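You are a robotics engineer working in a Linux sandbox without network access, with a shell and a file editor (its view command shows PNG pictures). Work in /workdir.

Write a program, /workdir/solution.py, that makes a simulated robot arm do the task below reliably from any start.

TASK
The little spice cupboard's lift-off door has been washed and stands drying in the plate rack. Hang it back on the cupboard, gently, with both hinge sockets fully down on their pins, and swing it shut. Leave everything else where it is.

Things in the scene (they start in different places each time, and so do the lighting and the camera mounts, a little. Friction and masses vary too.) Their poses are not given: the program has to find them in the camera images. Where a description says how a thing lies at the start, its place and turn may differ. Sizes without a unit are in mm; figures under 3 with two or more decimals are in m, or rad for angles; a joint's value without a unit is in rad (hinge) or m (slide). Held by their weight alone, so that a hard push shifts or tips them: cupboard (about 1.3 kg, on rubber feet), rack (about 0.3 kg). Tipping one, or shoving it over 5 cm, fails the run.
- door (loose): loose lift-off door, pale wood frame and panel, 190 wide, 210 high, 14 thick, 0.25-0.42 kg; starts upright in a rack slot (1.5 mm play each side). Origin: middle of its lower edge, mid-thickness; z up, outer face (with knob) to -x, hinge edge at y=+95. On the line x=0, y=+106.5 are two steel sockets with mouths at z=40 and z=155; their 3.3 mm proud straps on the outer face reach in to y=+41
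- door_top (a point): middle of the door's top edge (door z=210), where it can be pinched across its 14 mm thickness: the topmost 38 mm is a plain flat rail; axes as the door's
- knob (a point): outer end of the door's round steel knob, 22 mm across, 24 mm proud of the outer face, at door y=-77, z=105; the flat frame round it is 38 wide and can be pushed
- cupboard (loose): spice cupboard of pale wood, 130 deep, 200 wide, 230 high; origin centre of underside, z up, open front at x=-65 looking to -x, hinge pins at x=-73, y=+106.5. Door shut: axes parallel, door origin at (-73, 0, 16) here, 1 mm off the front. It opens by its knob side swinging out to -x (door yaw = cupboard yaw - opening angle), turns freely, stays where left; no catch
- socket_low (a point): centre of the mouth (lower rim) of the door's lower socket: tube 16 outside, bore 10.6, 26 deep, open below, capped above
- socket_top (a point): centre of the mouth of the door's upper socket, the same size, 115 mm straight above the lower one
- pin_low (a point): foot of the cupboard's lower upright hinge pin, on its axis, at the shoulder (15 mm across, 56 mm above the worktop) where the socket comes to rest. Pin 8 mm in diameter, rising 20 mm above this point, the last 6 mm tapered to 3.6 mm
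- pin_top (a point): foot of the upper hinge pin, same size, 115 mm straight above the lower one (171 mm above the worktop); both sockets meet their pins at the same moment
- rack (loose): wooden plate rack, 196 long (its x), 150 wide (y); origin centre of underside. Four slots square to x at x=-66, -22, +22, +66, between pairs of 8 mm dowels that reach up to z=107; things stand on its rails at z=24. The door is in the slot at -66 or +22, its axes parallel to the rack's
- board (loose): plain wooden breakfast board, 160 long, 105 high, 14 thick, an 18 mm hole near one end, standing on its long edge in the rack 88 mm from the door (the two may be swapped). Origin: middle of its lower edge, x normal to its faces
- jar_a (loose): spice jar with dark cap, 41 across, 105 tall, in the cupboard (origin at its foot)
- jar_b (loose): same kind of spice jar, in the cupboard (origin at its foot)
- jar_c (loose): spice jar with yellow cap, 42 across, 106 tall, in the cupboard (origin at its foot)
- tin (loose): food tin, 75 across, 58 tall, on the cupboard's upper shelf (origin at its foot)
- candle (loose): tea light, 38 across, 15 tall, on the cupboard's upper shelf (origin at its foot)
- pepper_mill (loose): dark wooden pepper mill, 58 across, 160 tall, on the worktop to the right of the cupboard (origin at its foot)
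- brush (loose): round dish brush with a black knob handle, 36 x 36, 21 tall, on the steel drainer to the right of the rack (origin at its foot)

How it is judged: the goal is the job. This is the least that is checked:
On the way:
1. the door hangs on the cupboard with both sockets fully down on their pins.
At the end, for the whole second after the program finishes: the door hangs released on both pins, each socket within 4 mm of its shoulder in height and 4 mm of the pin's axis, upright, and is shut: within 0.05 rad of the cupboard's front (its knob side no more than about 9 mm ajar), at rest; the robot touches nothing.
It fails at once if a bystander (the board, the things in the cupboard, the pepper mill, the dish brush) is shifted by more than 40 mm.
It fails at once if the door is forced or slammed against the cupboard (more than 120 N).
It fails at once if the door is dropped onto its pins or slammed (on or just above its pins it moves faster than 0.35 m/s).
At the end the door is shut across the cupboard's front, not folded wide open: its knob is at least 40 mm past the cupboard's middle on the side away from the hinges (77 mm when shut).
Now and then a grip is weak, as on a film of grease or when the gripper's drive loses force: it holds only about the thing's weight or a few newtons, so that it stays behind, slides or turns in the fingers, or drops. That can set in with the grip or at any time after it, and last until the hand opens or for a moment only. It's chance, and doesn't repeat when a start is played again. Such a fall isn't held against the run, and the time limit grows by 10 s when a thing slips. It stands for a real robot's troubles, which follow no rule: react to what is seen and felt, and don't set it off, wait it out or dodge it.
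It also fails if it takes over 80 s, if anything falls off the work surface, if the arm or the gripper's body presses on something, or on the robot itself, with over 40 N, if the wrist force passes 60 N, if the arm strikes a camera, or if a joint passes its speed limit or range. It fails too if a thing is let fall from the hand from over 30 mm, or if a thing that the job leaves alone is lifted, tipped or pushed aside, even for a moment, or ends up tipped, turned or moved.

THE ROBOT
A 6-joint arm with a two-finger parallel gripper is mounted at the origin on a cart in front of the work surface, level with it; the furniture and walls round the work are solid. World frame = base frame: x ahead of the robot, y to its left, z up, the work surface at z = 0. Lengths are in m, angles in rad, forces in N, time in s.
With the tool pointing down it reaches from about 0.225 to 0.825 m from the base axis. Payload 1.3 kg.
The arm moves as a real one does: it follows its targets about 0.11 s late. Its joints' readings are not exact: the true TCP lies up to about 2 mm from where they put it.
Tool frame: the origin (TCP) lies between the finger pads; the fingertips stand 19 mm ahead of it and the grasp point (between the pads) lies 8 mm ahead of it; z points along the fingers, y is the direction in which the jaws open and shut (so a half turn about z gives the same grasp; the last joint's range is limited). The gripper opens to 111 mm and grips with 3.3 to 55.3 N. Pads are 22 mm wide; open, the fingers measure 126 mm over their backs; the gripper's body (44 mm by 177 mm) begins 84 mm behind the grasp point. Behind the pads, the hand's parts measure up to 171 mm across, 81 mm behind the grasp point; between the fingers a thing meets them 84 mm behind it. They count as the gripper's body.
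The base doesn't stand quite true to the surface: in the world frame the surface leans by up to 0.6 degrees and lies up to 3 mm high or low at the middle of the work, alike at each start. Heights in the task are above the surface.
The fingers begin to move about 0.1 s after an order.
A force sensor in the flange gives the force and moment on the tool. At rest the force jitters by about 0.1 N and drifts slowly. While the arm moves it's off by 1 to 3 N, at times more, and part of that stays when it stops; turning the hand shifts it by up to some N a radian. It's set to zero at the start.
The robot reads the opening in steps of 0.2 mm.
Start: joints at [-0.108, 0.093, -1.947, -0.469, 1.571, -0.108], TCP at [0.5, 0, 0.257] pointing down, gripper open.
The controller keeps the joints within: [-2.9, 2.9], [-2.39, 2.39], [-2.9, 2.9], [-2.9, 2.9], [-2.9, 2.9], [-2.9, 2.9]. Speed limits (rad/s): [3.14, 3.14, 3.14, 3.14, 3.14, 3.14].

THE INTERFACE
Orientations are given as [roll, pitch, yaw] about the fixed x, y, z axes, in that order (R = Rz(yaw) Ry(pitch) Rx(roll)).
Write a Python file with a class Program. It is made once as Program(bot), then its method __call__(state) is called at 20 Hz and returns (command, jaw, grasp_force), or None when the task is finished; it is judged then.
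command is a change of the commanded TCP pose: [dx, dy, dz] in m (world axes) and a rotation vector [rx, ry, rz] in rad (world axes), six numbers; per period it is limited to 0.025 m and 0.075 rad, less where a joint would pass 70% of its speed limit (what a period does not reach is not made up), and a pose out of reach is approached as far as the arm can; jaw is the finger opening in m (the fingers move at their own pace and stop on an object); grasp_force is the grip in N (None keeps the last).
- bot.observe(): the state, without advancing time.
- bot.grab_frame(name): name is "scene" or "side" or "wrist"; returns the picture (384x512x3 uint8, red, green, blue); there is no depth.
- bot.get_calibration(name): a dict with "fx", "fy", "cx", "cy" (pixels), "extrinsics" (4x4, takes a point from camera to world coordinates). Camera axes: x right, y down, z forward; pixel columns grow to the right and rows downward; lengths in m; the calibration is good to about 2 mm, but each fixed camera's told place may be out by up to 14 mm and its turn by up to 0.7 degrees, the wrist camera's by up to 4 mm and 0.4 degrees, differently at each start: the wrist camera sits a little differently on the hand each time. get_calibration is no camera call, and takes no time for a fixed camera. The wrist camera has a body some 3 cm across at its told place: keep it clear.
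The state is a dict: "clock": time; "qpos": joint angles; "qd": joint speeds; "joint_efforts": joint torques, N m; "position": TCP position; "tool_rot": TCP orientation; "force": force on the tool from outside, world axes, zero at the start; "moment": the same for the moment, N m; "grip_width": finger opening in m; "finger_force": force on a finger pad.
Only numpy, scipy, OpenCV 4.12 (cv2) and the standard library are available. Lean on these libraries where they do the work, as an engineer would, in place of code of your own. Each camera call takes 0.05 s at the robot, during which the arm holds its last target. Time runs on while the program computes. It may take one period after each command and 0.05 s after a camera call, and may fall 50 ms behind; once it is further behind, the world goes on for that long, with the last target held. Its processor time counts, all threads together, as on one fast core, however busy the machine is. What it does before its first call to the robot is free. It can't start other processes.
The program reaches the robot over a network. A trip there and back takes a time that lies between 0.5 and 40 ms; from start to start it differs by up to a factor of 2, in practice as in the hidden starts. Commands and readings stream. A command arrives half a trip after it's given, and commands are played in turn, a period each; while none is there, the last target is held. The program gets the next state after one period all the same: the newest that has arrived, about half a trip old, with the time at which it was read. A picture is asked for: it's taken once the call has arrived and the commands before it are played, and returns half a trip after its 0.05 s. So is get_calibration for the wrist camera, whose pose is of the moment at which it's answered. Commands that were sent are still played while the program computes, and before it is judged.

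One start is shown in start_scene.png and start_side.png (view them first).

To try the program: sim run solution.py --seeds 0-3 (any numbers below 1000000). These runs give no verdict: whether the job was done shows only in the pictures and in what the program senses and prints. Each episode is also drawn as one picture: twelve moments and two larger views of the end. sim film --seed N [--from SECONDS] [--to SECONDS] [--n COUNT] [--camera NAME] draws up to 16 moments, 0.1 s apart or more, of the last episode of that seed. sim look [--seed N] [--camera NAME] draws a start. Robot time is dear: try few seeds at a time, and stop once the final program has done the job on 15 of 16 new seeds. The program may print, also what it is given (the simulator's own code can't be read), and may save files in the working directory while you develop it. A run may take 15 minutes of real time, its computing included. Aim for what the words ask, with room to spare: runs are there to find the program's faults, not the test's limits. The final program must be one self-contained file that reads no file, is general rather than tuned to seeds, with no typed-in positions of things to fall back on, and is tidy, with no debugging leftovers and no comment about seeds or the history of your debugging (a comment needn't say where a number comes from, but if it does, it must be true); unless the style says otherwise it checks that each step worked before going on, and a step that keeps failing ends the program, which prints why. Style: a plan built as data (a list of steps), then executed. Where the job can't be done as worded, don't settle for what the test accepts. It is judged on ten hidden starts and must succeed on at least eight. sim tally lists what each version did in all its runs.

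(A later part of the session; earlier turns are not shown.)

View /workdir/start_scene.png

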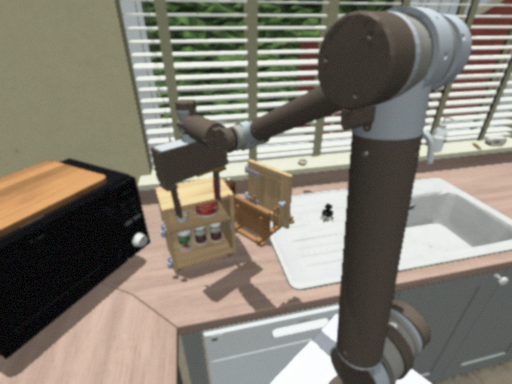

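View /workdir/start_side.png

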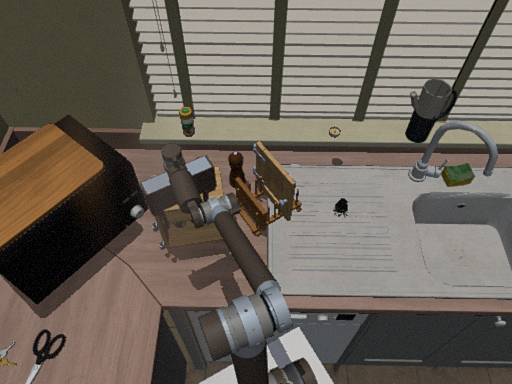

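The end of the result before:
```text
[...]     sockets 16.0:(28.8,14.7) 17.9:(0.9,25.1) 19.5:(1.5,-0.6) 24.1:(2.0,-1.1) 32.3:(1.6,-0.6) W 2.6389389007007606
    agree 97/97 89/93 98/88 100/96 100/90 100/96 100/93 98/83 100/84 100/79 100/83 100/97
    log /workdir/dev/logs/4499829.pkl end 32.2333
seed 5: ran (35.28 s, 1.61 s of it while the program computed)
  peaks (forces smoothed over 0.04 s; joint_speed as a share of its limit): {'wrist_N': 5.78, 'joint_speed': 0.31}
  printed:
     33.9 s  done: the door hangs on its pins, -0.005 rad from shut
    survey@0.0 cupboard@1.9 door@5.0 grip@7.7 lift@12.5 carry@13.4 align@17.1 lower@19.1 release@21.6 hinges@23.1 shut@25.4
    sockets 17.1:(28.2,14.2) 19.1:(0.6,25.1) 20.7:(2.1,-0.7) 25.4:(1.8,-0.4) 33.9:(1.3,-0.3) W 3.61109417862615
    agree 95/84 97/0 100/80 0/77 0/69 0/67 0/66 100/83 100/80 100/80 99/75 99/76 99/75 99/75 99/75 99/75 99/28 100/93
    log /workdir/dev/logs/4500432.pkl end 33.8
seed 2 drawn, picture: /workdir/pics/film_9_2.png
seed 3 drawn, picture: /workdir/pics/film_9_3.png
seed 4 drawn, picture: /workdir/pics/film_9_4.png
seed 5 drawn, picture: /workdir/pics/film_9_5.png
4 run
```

View /workdir/pics/film_9_3.png

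```bash
cd /workdir; sim tally; python3 dev/show.py 4500432 v 3 6 8 17;  python3 dev/show.py 4497873 s 18.6 22 2 | cut -c1-130; python3 dev/show.py 4497873 s 28 30.6 2 | cut -c1-130;  python3 dev/show.py 4497873 s 10 14 2 | cut -c1-130; python3 dev/show.py 4497873 s 0 1 | cut -c1-130
```

View /workdir/dev/t.png

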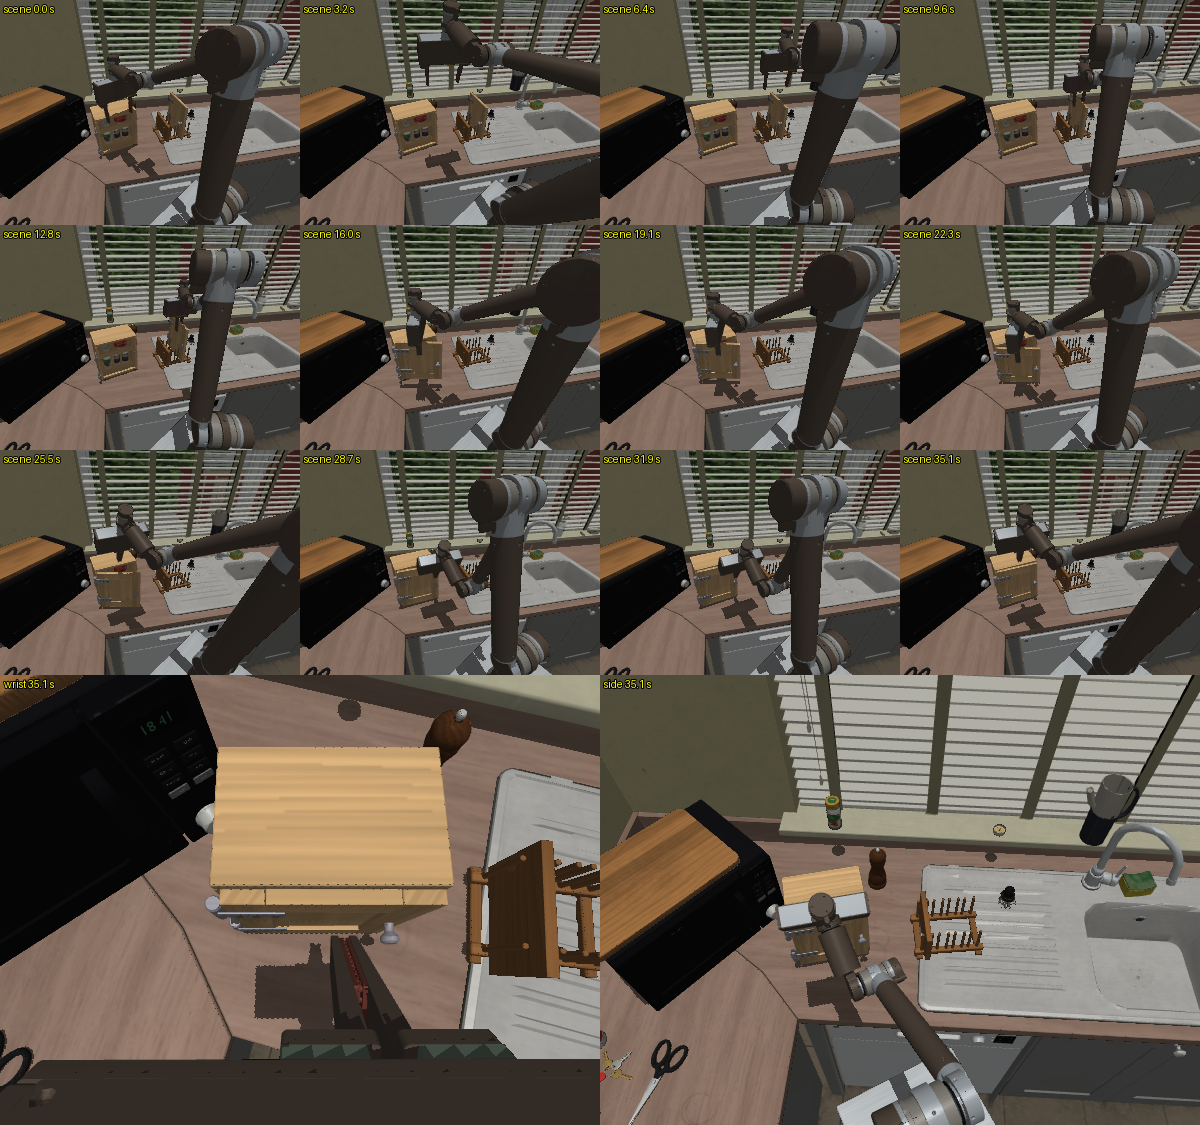

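```text
version 1, dev/p0.py: 1 runs, on seeds 1; peak wrist force 2 N, highest fall 0 mm, largest shift of a thing to be left alone 3 mm
version 2, dev/p1.py: 2 runs, on seeds 1-2; peak wrist force 14 N, highest fall 0 mm, largest shift of a thing to be left alone 3 mm
version 3, dev/logged.py: 1 runs, on seeds 1; peak wrist force 5 N, highest fall 0 mm, largest shift of a thing to be left alone 3 mm
version 4, dev/logged.py: 1 runs, on seeds 1; peak wrist force 7 N, highest fall 0 mm, largest shift of a thing to be left alone 3 mm
version 5, dev/logged.py: 4 runs, on seeds 2-5; peak wrist force 17 N, highest fall 0 mm, largest shift of a thing to be left alone 3 mm
The program as it stands hasn't run.
0 1.9 agree [0.95 0.84 0.97] arm [ 0.07  0.01 -0.20 -0.00  0.08 -0.00] door [-3.45 -3.85 -0.55 -0.31  0.16  2.90]
1 5.0 agree [0.98 0.00 1.00] arm [ 0.47 -0.23 -0.15 -0.05  0.05 -0.03] door [-3.17 -4.25 -0.72 -0.38  0.11  2.98]
2 7.7 agree [1.00 0.80 0.97] arm [-0.47  0.83  0.27 -0.07 -0.06 -0.02] door [-3.24 -3.61 -0.96 -0.35  0.25  3.06]
3 9.2 agree [0.00 0.77 0.75] arm [-0.20  0.57 -0.28 -0.00  0.00 -0.01] door [-3.55 -3.45 -1.14 -0.37  0.26  3.07]
4 11.5 agree [0.00 0.69 0.25] arm [-0.41  0.28  0.25  0.07  0.05  0.01] door [-3.55 -3.45 -1.14 -0.37  0.26  3.07]
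5 12.5 agree [0.00 0.68 0.00] arm [ 0.00  0.00  0.00 -0.00 -0.00  0.00] door [ 0.10  0.09 -0.19 -0.16  0.06 -0.03]
6 13.4 agree [0.00 0.66 0.00] arm [ 0.00  0.00  0.00 -0.00  0.00 -0.00] door [ 0.06  0.01 -0.11 -0.06  0.07  0.00]
7 17.1 agree [1.00 0.84 0.00] arm [ 2.41  0.19  0.35 -0.05  0.01 -0.12] door [ 0.01  0.00  0.75 -0.52  0.25  0.12]
8 19.1 agree [1.00 0.80 0.00] arm [ 2.34 -0.02 -0.08 -0.04  0.03 -0.07] door [-0.02  0.05  0.31 -0.15  0.05  0.02]
9 20.7 agree [1.00 0.81 0.00] arm [ 2.23  0.00 -0.14 -0.06 -0.00 -0.08] door [-0.04 -0.36  0.06 -0.42  0.31  0.25]
10 25.4 agree [1.00 0.75 0.00] arm [ 0.68 -0.68 -0.35  0.04  0.08 -0.01] door [ 2.32  0.12 -0.23 -0.08 -0.36  1.00]
11 25.4 agree [1.00 0.76 0.00] arm [ 0.67 -0.69 -0.36  0.04  0.08 -0.01] door [ 8.79  0.39 -0.09 -0.13 -0.30  4.42]
12 25.4 agree [1.00 0.75 0.00] arm [ 0.68 -0.67 -0.35  0.04  0.08 -0.01] door [-4.13  0.21 -0.40 -0.08 -0.37 -2.38]
13 25.4 agree [1.00 0.75 0.00] arm [ 0.67 -0.70 -0.36  0.04  0.08 -0.01] door [16.08  1.08  0.35 -0.10 -0.25  8.20]
14 25.4 agree [1.00 0.75 0.00] arm [ 0.69 -0.65 -0.34  0.05  0.07 -0.02] door [-11.67   0.69  -0.42  -0.05  -0.43  -6.33]
15 25.4 agree [1.00 0.75 0.00] arm [ 0.66 -0.70 -0.36  0.04  0.08 -0.01] door [23.55  2.23  0.93 -0.07 -0.21 12.17]
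16 25.4 agree [1.00 0.28 0.00] arm [ 0.71 -0.64 -0.38  0.06  0.06 -0.01] door [-6.00  0.50 -0.21 -0.28 -1.25 -2.29]
17 33.9 agree [1.00 0.94 0.00] arm [ 0.81 -0.67 -0.17  0.02 -0.03 -0.06] door [ 0.49  0.03 -0.03 -0.14  0.21  0.31]
18.72 [448.1  70.7 214.1] e [ 0.1 -0.0  1.5] [ 0.4 -0.3  0.7] F [  3.5   1.5 -15.0] w13.1 ff50.0
18.82 [448.1  70.7 211.8] e [0.1 0.0 3.6] [ 0.1 -0.9  0.6] F [  3.4   1.5 -14.6] w13.1 ff50.0
18.92 [448.1  70.7 209.3] e [0.2 0.0 4.5] [-0.0 -0.6  0.4] F [  3.3   1.5 -14.9] w13.1 ff50.0
19.02 [448.1  70.7 206.8] e [-0.0  0.0  4.4] [-0.1  0.4  0.4] F [  3.3   1.3 -15.5] w13.1 ff50.0
19.12 [448.1  70.7 204.3] e [-0.0  0.0  4.4] [-0.0  0.4  0.3] F [  3.3   1.1 -14.9] w13.1 ff50.0
19.22 [448.1  70.7 201.8] e [-0.1  0.3  4.4] [0.6 0.6 1.3] F [  2.8   1.2 -14.6] w13.1 ff50.0
19.32 [448.0  70.7 199.3] e [-0.5  0.4  4.1] [0.9 1.8 1.7] F [  2.8   1.5 -14.8] w13.1 ff50.0
19.42 [448.0  70.7 196.8] e [-0.5  0.4  4.1] [1.0 1.7 1.7] F [  2.2   1.3 -15.2] w13.1 ff50.0
19.52 [448.0  70.7 194.3] e [-0.5  0.4  4.1] [0.9 1.7 1.5] F [  2.2   1.3 -14.8] w13.1 ff50.0
19.62 [448.0  70.7 192.4] e [-0.5  0.4  3.5] [0.9 1.6 1.5] F [  1.3   1.3 -14.7] w13.1 ff50.0
19.72 [448.0  70.7 191.2] e [-0.4  0.4  2.5] [0.8 1.6 1.4] F [  1.7   1.0 -14.6] w13.1 ff50.0
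19.82 [448.0  70.7 190.0] e [-0.4  0.4  2.1] [0.7 1.4 1.5] F [  1.6   1.5 -14.6] w13.1 ff50.0
19.92 [448.0  70.6 188.8] e [-0.3  0.3  2.3] [0.6 0.9 2.1] F [ -0.2   1.3 -13.0] w13.1 ff50.0
20.02 [448.0  70.7 191.0] e [-0.0  0.1 -0.1] [-0.4 -1.3  4.3] F [-3.4 -0.2 -8.4] w13.1 ff50.1
20.26 [448.0  70.7 191.0] e [ 0.2 -0.5 -0.2] [-1.4 -1.9 -5.6] F [  1.8   0.8 -14.2] w13.7 ff10.0
20.36 [448.0  70.7 190.8] e [ 0.2 -0.2 -0.0] [-1.5 -1.0 -4.2] F [  2.2   0.9 -13.5] w13.7 ff10.0
20.46 [448.0  70.7 190.0] e [ 0.0 -0.2  0.6] [-1.4 -0.3 -3.0] F [  2.7   1.3 -13.8] w13.7 ff10.0
20.56 [448.0  70.6 189.2] e [ 0.0 -0.2  1.4] [-1.5 -0.2 -1.9] F [  2.9   1.0 -13.8] w13.5 ff10.0
20.66 [448.0  70.6 188.4] e [ 0.0 -0.2  2.2] [-1.3 -0.2 -1.4] F [  2.9   0.8 -14.1] w13.5 ff10.0
20.76 [448.0  70.6 187.6] e [ 0.3 -0.1  3.0] [-0.9 -0.9 -0.4] F [  2.1   1.0 -13.1] w13.7 ff10.0
20.86 [448.0  70.6 187.1] e [ 1.0 -0.9  3.4] [-4.6 -3.0  1.1] F [  0.4  -0.0 -11.7] w13.7 ff10.0
20.96 [448.0  70.7 190.3] e [ 1.3 -1.8 -0.3] [-8.8 -4.7  1.4] F [ 0.1 -0.3 -9.3] w13.9 ff10.0
21.06 [448.0  70.7 190.3] e [ 1.1 -1.6 -0.3] [-5.7 -3.4  2.4] F [-1.1  0.1 -7.4] w13.5 ff20.0
21.16 [448.0  70.7 190.3] e [ 0.1 -0.3 -1.2] [  2.5   1.3 -13.1] F [  2.2   0.8 -12.9] w21.2 ff0.0
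21.26 [448.0  70.7 190.3] e [-0.1  1.0 -1.4] [ 6.9  2.8 -8.4] F [  2.7   1.4 -12.2] w33.3 ff0.0
21.36 [448.0  70.7 190.3] e [-0.0  0.5 -1.4] [ 3.7  3.0 -5.5] F [  3.7   1.2 -11.7] w35.8 ff0.0
21.46 [448.0  70.7 190.3] e [-0.4  0.2 -1.7] [ 1.8  4.3 -3.7] F [  3.5   1.1 -12.3] w36.0 ff0.0
21.56 [448.0  70.7 192.5] e [-0.5  0.1 -3.6] [ 1.3  4.2 -2.6] F [  3.2   1.0 -12.4] w36.0 ff0.0
21.66 [448.0  70.7 198.9] e [-1.2  0.1 -9.3] [ 1.2  4.8 -1.9] F [  3.5   1.1 -12.0] w36.0 ff0.0
21.76 [448.0  70.7 209.6] e [ -1.8  -0.1 -16.6] [ 0.6  6.4 -1.4] F [  3.5   0.8 -12.8] w36.0 ff0.0
21.86 [448.0  70.7 224.1] e [ -1.0  -0.1 -21.9] [ 0.5  3.6 -1.2] F [  3.9   0.3 -12.3] w36.0 ff0.0
21.96 [448.0  70.7 239.1] e [ -0.9  -0.1 -24.6] [ 0.5  3.0 -1.1] F [  3.3   0.3 -12.5] w36.0 ff0.0
28.01 [427.2 -11.1 186.9] e [-5.6  2.4 -1.2] [ -1.9   5.0 -25.8] F [  2.6  -0.2 -11.6] w0.4 ff0.0
28.11 [427.8 -11.5 186.9] e [-3.4  1.1 -0.9] [ -1.4   4.1 -13.1] F [  1.8  -0.3 -11.1] w0.4 ff0.0
28.21 [427.8 -11.5 186.9] e [-1.4  0.2 -0.3] [-0.9  2.4 -3.9] F [  2.1  -0.6 -11.3] w0.4 ff0.0
28.31 [427.8 -11.5 186.9] e [-0.7 -0.0  0.0] [-0.6  1.5 -0.8] F [  1.7  -0.5 -11.5] w0.4 ff0.0
28.41 [427.8 -11.5 186.9] e [-0.4 -0.0  0.2] [-0.3  0.9 -0.2] F [  2.0  -0.3 -11.4] w0.4 ff0.0
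28.51 [427.8 -11.5 186.9] e [-0.2  0.0  0.3] [-0.2  0.5  0.0] F [  2.1  -0.6 -11.7] w0.4 ff0.0
28.61 [427.8 -11.6 186.9] e [-0.2  0.1  0.4] [-0.1  0.3 -0.0] F [  2.1  -0.3 -11.6] w0.4 ff0.0
28.71 [428.2 -11.8 186.9] e [-0.5  0.2  0.4] [-0.1  0.2 -1.0] F [  2.1  -0.7 -11.5] w0.4 ff0.0
28.81 [428.7 -12.0 186.9] e [-0.8  0.4  0.6] [-0.0 -0.1 -1.8] F [  2.4  -0.5 -11.3] w0.4 ff0.0
28.91 [429.2 -12.3 186.9] e [-0.8  0.5  0.6] [-0.0 -0.1 -2.3] F [  2.0  -0.2 -11.3] w0.4 ff0.0
29.01 [429.8 -12.6 186.9] e [-0.8  0.5  0.5] [-0.1 -0.0 -2.4] F [  2.2  -0.3 -11.5] w0.4 ff0.0
29.11 [430.3 -12.9 186.9] e [-0.8  0.5  0.5] [-0.0 -0.0 -2.4] F [  2.2  -0.5 -11.5] w0.4 ff0.0
29.21 [430.8 -13.2 186.9] e [-0.8  0.5  0.5] [-0.1 -0.0 -2.4] F [  1.9  -0.7 -11.3] w0.4 ff0.0
29.31 [431.3 -13.5 186.9] e [-0.9  0.4  0.5] [-0.0  0.0 -2.5] F [  2.0  -0.3 -11.6] w0.4 ff0.0
29.41 [431.9 -13.8 186.9] e [-0.9  0.4  0.5] [-0.1  0.1 -2.5] F [  1.8  -0.4 -11.5] w0.4 ff0.0
29.51 [432.4 -14.1 186.9] e [-0.9  0.4  0.5] [-0.1  0.0 -2.4] F [  1.7  -0.3 -11.2] w0.4 ff0.0
29.61 [432.9 -14.4 186.9] e [-0.9  0.5  0.5] [-0.1  0.1 -2.4] F [  1.8  -0.4 -11.4] w0.4 ff0.0
29.71 [433.4 -14.6 186.9] e [-0.9  0.5  0.5] [-0.1  0.0 -2.4] F [  1.6  -0.3 -11.3] w0.4 ff0.0
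29.81 [434.0 -14.9 186.9] e [-0.9  0.5  0.5] [-0.0 -0.1 -2.4] F [  1.8  -0.4 -11.4] w0.4 ff0.0
29.91 [434.5 -15.2 186.9] e [-0.9  0.5  0.5] [-0.0  0.1 -2.4] F [  1.7  -0.4 -11.8] w0.4 ff0.0
30.01 [435.0 -15.5 186.9] e [-0.9  0.5  0.5] [-0.1  0.1 -2.4] F [  1.7  -0.3 -11.5] w0.4 ff0.0
30.11 [435.5 -15.8 186.9] e [-0.9  0.5  0.5] [ 0.0  0.0 -2.4] F [  1.8  -0.5 -11.6] w0.4 ff0.0
30.21 [436.1 -16.1 186.9] e [-1.0  0.5  0.4] [ 0.1  0.3 -2.3] F [  1.1   0.2 -11.3] w0.4 ff0.4
30.31 [435.2 -15.7 186.9] e [ 0.2 -0.0  0.3] [ 0.2  0.6 -0.5] F [ -0.1   0.0 -10.5] w0.4 ff1.1
30.41 [435.2 -15.7 186.9] e [ 0.2 -0.0  0.3] [ 0.1  0.6 -0.0] F [ -0.2   0.3 -10.5] w0.4 ff1.1
30.51 [435.0 -15.6 186.9] e [ 0.3 -0.1  0.3] [ 0.1  0.5 -0.2] F [ -0.3   0.2 -10.9] w0.4 ff1.0
10.04 [ 405.7 -313.9  196.6] e [ -1.3   0.2 -11.7] [ 4.4  5.4 -1.1] F [  2.9  -0.6 -11.8] w44.0 ff0.0
10.14 [ 405.7 -313.9  197.5] e [ -2.4   1.8 -10.2] [ 9.4 10.1 -0.4] F [  2.6  -0.5 -13.1] w44.0 ff0.0
10.24 [ 405.7 -313.9  197.5] e [-0.8  0.5 -3.6] [ 3.4  4.0 -0.0] F [  2.5  -1.3 -11.7] w44.0 ff0.0
10.34 [ 405.7 -313.9  197.5] e [-0.7  0.6 -2.0] [2.8 3.4 0.1] F [  2.5  -0.7 -12.3] w44.0 ff0.0
10.44 [ 405.7 -313.9  197.5] e [-0.4  0.5 -1.0] [1.8 2.0 0.2] F [  2.8  -0.7 -12.4] w44.0 ff0.0
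10.54 [ 405.7 -313.9  197.5] e [-0.2  0.3 -0.3] [1.0 1.1 0.1] F [  2.5  -0.7 -12.6] w44.0 ff0.0
10.64 [ 405.7 -313.9  197.5] e [-0.1  0.2  0.0] [0.5 0.7 0.2] F [  2.7  -0.7 -12.5] w44.0 ff0.0
10.74 [ 405.7 -313.9  197.5] e [-0.1  0.1  0.2] [0.2 0.4 0.1] F [  2.6  -0.5 -12.6] w44.0 ff0.0
10.93 [ 405.7 -314.2  197.5] e [0.0 0.3 0.4] [ 0.6  0.0 -0.1] F [  2.8  -0.9 -12.4] w44.0 ff0.0
11.03 [ 405.7 -314.3  197.5] e [0.1 0.4 0.5] [ 0.7 -0.1 -0.2] F [  2.7  -0.8 -12.3] w44.0 ff0.0
11.12 [ 405.7 -314.3  197.5] e [0.1 0.3 0.6] [ 0.6 -0.2 -0.2] F [  2.8  -0.8 -12.3] w44.0 ff0.0
11.22 [ 405.7 -314.3  197.5] e [0.1 0.3 0.6] [ 0.5 -0.3 -0.2] F [  2.9  -0.8 -12.5] w44.0 ff0.0
11.32 [ 405.7 -314.3  197.5] e [0.2 0.3 0.6] [ 0.5 -0.3 -0.2] F [  2.7  -0.8 -12.4] w44.0 ff0.0
11.43 [ 405.7 -314.3  197.5] e [0.1 0.3 0.6] [ 0.5 -0.3 -0.2] F [  2.6  -0.8 -12.4] w42.2 ff0.0
11.53 [ 405.7 -314.3  197.5] e [0.1 0.3 0.6] [ 0.5 -0.3 -0.2] F [  2.7  -0.7 -12.4] w29.3 ff0.0
11.62 [ 405.7 -314.3  197.5] e [0.0 0.2 0.6] [-0.0  0.2  0.1] F [  2.5  -2.0 -12.8] w13.7 ff3.5
11.72 [ 405.7 -314.3  197.5] e [0.0 0.2 0.6] [-0.2  0.2 -0.3] F [  3.0  -1.1 -12.4] w13.1 ff50.0
11.82 [ 405.7 -314.3  197.8] e [0.0 0.2 0.3] [-0.2  0.3 -0.3] F [  3.0  -1.0 -12.4] w13.1 ff50.0
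12.06 [ 405.7 -314.3  200.2] e [ 0.0  0.2 -2.1] [-0.1  0.2 -0.3] F [  2.9  -1.1 -12.6] w13.1 ff50.0
12.16 [ 405.7 -314.3  205.0] e [-0.1  0.2 -6.9] [ 1.1  1.4 -0.8] F [  3.4  -1.2 -14.7] w13.1 ff50.0
12.26 [ 405.7 -314.3  211.0] e [ -1.5   1.1 -11.6] [ 4.4  7.1 -0.6] F [  2.6  -1.3 -16.3] w13.1 ff50.0
12.36 [ 405.8 -314.3  215.4] e [-1.0  0.8 -9.9] [ 2.9  4.9 -0.1] F [  2.5  -0.4 -15.4] w13.1 ff50.0
12.46 [ 405.8 -314.4  217.4] e [ 0.0  0.2 -4.7] [0.2 0.7 0.5] F [  3.0  -1.1 -14.9] w13.1 ff50.0
12.56 [ 405.8 -314.4  217.5] e [ 0.1  0.1 -1.0] [-0.2  0.1  0.4] F [  2.6  -0.8 -15.1] w13.1 ff50.0
12.66 [ 405.8 -314.4  217.5] e [0.0 0.2 0.2] [-0.0  0.3  0.4] F [  2.5  -0.9 -15.2] w13.1 ff50.0
12.76 [ 405.8 -314.4  217.5] e [-0.1  0.3  0.1] [0.3 0.9 0.4] F [  2.4  -1.1 -15.3] w13.1 ff50.0
12.99 [ 405.8 -314.3  220.1] e [-0.0  0.2 -2.3] [0.3 0.6 0.3] F [  2.5  -1.1 -15.3] w13.1 ff50.0
13.09 [ 405.8 -314.3  227.8] e [-0.3  0.3 -9.5] [1.1 1.6 0.2] F [  2.5  -0.8 -15.9] w13.1 ff50.0
13.19 [ 405.8 -314.3  240.6] e [ -0.5   0.4 -17.9] [1.6 2.3 0.0] F [  2.6  -1.4 -16.5] w13.1 ff50.0
13.29 [ 405.9 -314.3  258.0] e [ -0.3   0.2 -25.3] [1.1 1.4 0.1] F [  2.9  -0.1 -15.9] w13.1 ff50.0
13.39 [ 405.9 -314.2  276.0] e [  0.1   0.5 -28.6] [ 2.1 -0.4  0.3] F [  3.3  -0.4 -16.5] w13.1 ff50.0
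13.49 [ 406.0 -314.2  294.0] e [  0.4   0.3 -28.7] [ 1.3 -2.2  0.2] F [  2.8  -0.4 -15.6] w13.1 ff50.0
13.59 [ 406.0 -314.1  312.0] e [  0.3   0.1 -28.5] [ 0.6 -2.4  0.0] F [  1.8  -1.4 -16.1] w13.1 ff50.0
13.69 [ 404.2 -310.4  327.7] e [  2.0  -3.6 -26.3] [ 0.6 -2.1 -9.3] F [  2.9  -0.9 -15.6] w13.1 ff50.0
13.79 [ 398.2 -298.2  338.3] e [  7.2 -15.2 -19.4] [ -0.3  -3.1 -37.5] F [  3.1  -1.9 -14.9] w13.1 ff50.0
13.89 [ 387.9 -277.5  343.8] e [ 13.2 -29.7 -10.8] [ -1.8  -3.4 -72.8] F [  2.7  -1.5 -14.4] w13.1 ff50.0
13.99 [ 373.9 -249.3  344.7] e [ 21.4 -44.3   1.0] [  -6.3   -9.9 -105.4] F [  3.2  -2.5 -14.3] w13.1 ff50.0
0.00 [500.0   0.0 258.1] e [-1.4  0.2 -5.9] [ 3.4 14.0  2.9] F [0.0 0.0 0.0] w111.1 ff6.1
0.04 [500.0   0.0 261.3] e [-1.4  0.2 -9.1] [ 3.5 14.0  2.9] F [-0.0  0.0 -0.0] w111.1 ff6.1
0.09 [500.0   0.0 266.6] e [ -1.4   0.2 -14.5] [ 3.5 14.2  2.9] F [ 0.3  0.2 -1.2] w111.1 ff5.5
0.14 [500.0   0.0 274.1] e [ -1.6   0.2 -21.9] [ 4.1 15.7  3.4] F [ 4.6 -0.3 -7.3] w111.1 ff2.5
0.19 [499.4  -0.5 283.4] e [ -2.3   0.8 -30.9] [ 5.8 24.5  8.6] F [  4.9   0.4 -11.7] w111.1 ff0.4
0.24 [497.6  -2.2 294.1] e [ -3.1   2.3 -40.1] [ 5.7 38.4  6.0] F [  3.1  -0.1 -13.9] w111.1 ff0.0
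0.29 [494.7  -4.9 306.2] e [ -0.3   5.1 -46.1] [ 8.0 45.2 15.4] F [  3.0   0.3 -13.7] w111.1 ff0.0
0.34 [490.5  -8.7 318.7] e [  3.9   8.8 -49.2] [10.0 49.8 30.4] F [  2.8  -0.2 -13.4] w111.1 ff0.0
0.39 [485.2 -13.6 330.4] e [  8.2  14.0 -50.3] [15.3 56.1 47.7] F [  3.5   0.1 -13.4] w111.1 ff0.0
0.44 [478.6 -19.6 341.4] e [ 12.4  19.2 -49.8] [17.7 63.6 66.7] F [  3.8  -0.7 -13.7] w111.1 ff0.0
0.49 [470.9 -26.7 351.6] e [ 16.9  24.6 -47.9] [23.1 70.0 85.5] F [  3.8   1.3 -12.9] w111.1 ff0.0
0.54 [462.6 -34.3 361.5] e [ 20.7  26.5 -45.6] [22.4 75.7 97.7] F [  4.5   0.1 -11.9] w111.1 ff0.0
0.59 [454.3 -41.9 371.4] e [ 23.1  28.4 -44.1] [ 24.0  79.3 106.5] F [  3.9   0.4 -11.6] w111.1 ff0.0
0.64 [446.0 -49.5 381.3] e [ 24.9  29.7 -42.6] [ 25.7  80.6 111.8] F [  2.3   1.5 -13.0] w111.1 ff0.0
0.69 [437.7 -57.1 391.2] e [ 27.2  29.3 -39.2] [ 23.8  74.9 113.3] F [  4.3   0.5 -12.0] w111.1 ff0.0
0.74 [429.4 -64.7 401.1] e [ 28.1  29.2 -37.2] [ 23.3  71.2 114.3] F [  3.1  -0.2 -11.8] w111.1 ff0.0
0.79 [421.1 -72.3 411.0] e [ 28.3  29.3 -37.1] [ 24.0  71.7 114.8] F [  3.0  -0.6 -11.3] w111.1 ff0.0
0.84 [412.8 -80.0 420.9] e [ 28.3  29.1 -37.3] [ 24.4  72.2 114.9] F [  3.5  -0.0 -12.2] w111.1 ff0.0
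0.89 [404.5 -87.5 430.8] e [ 28.5  29.0 -36.9] [ 24.7  71.3 114.8] F [  4.0  -1.2 -11.2] w111.1 ff0.0
0.94 [397.5 -94.0 439.2] e [ 27.4  27.7 -35.2] [ 24.2  68.0 109.8] F [  2.2  -0.3 -11.4] w111.1 ff0.0
0.99 [391.6 -99.4 446.2] e [ 24.9  25.4 -32.6] [ 23.2  62.8 100.1] F [  3.1   0.2 -10.9] w111.1 ff0.0
```

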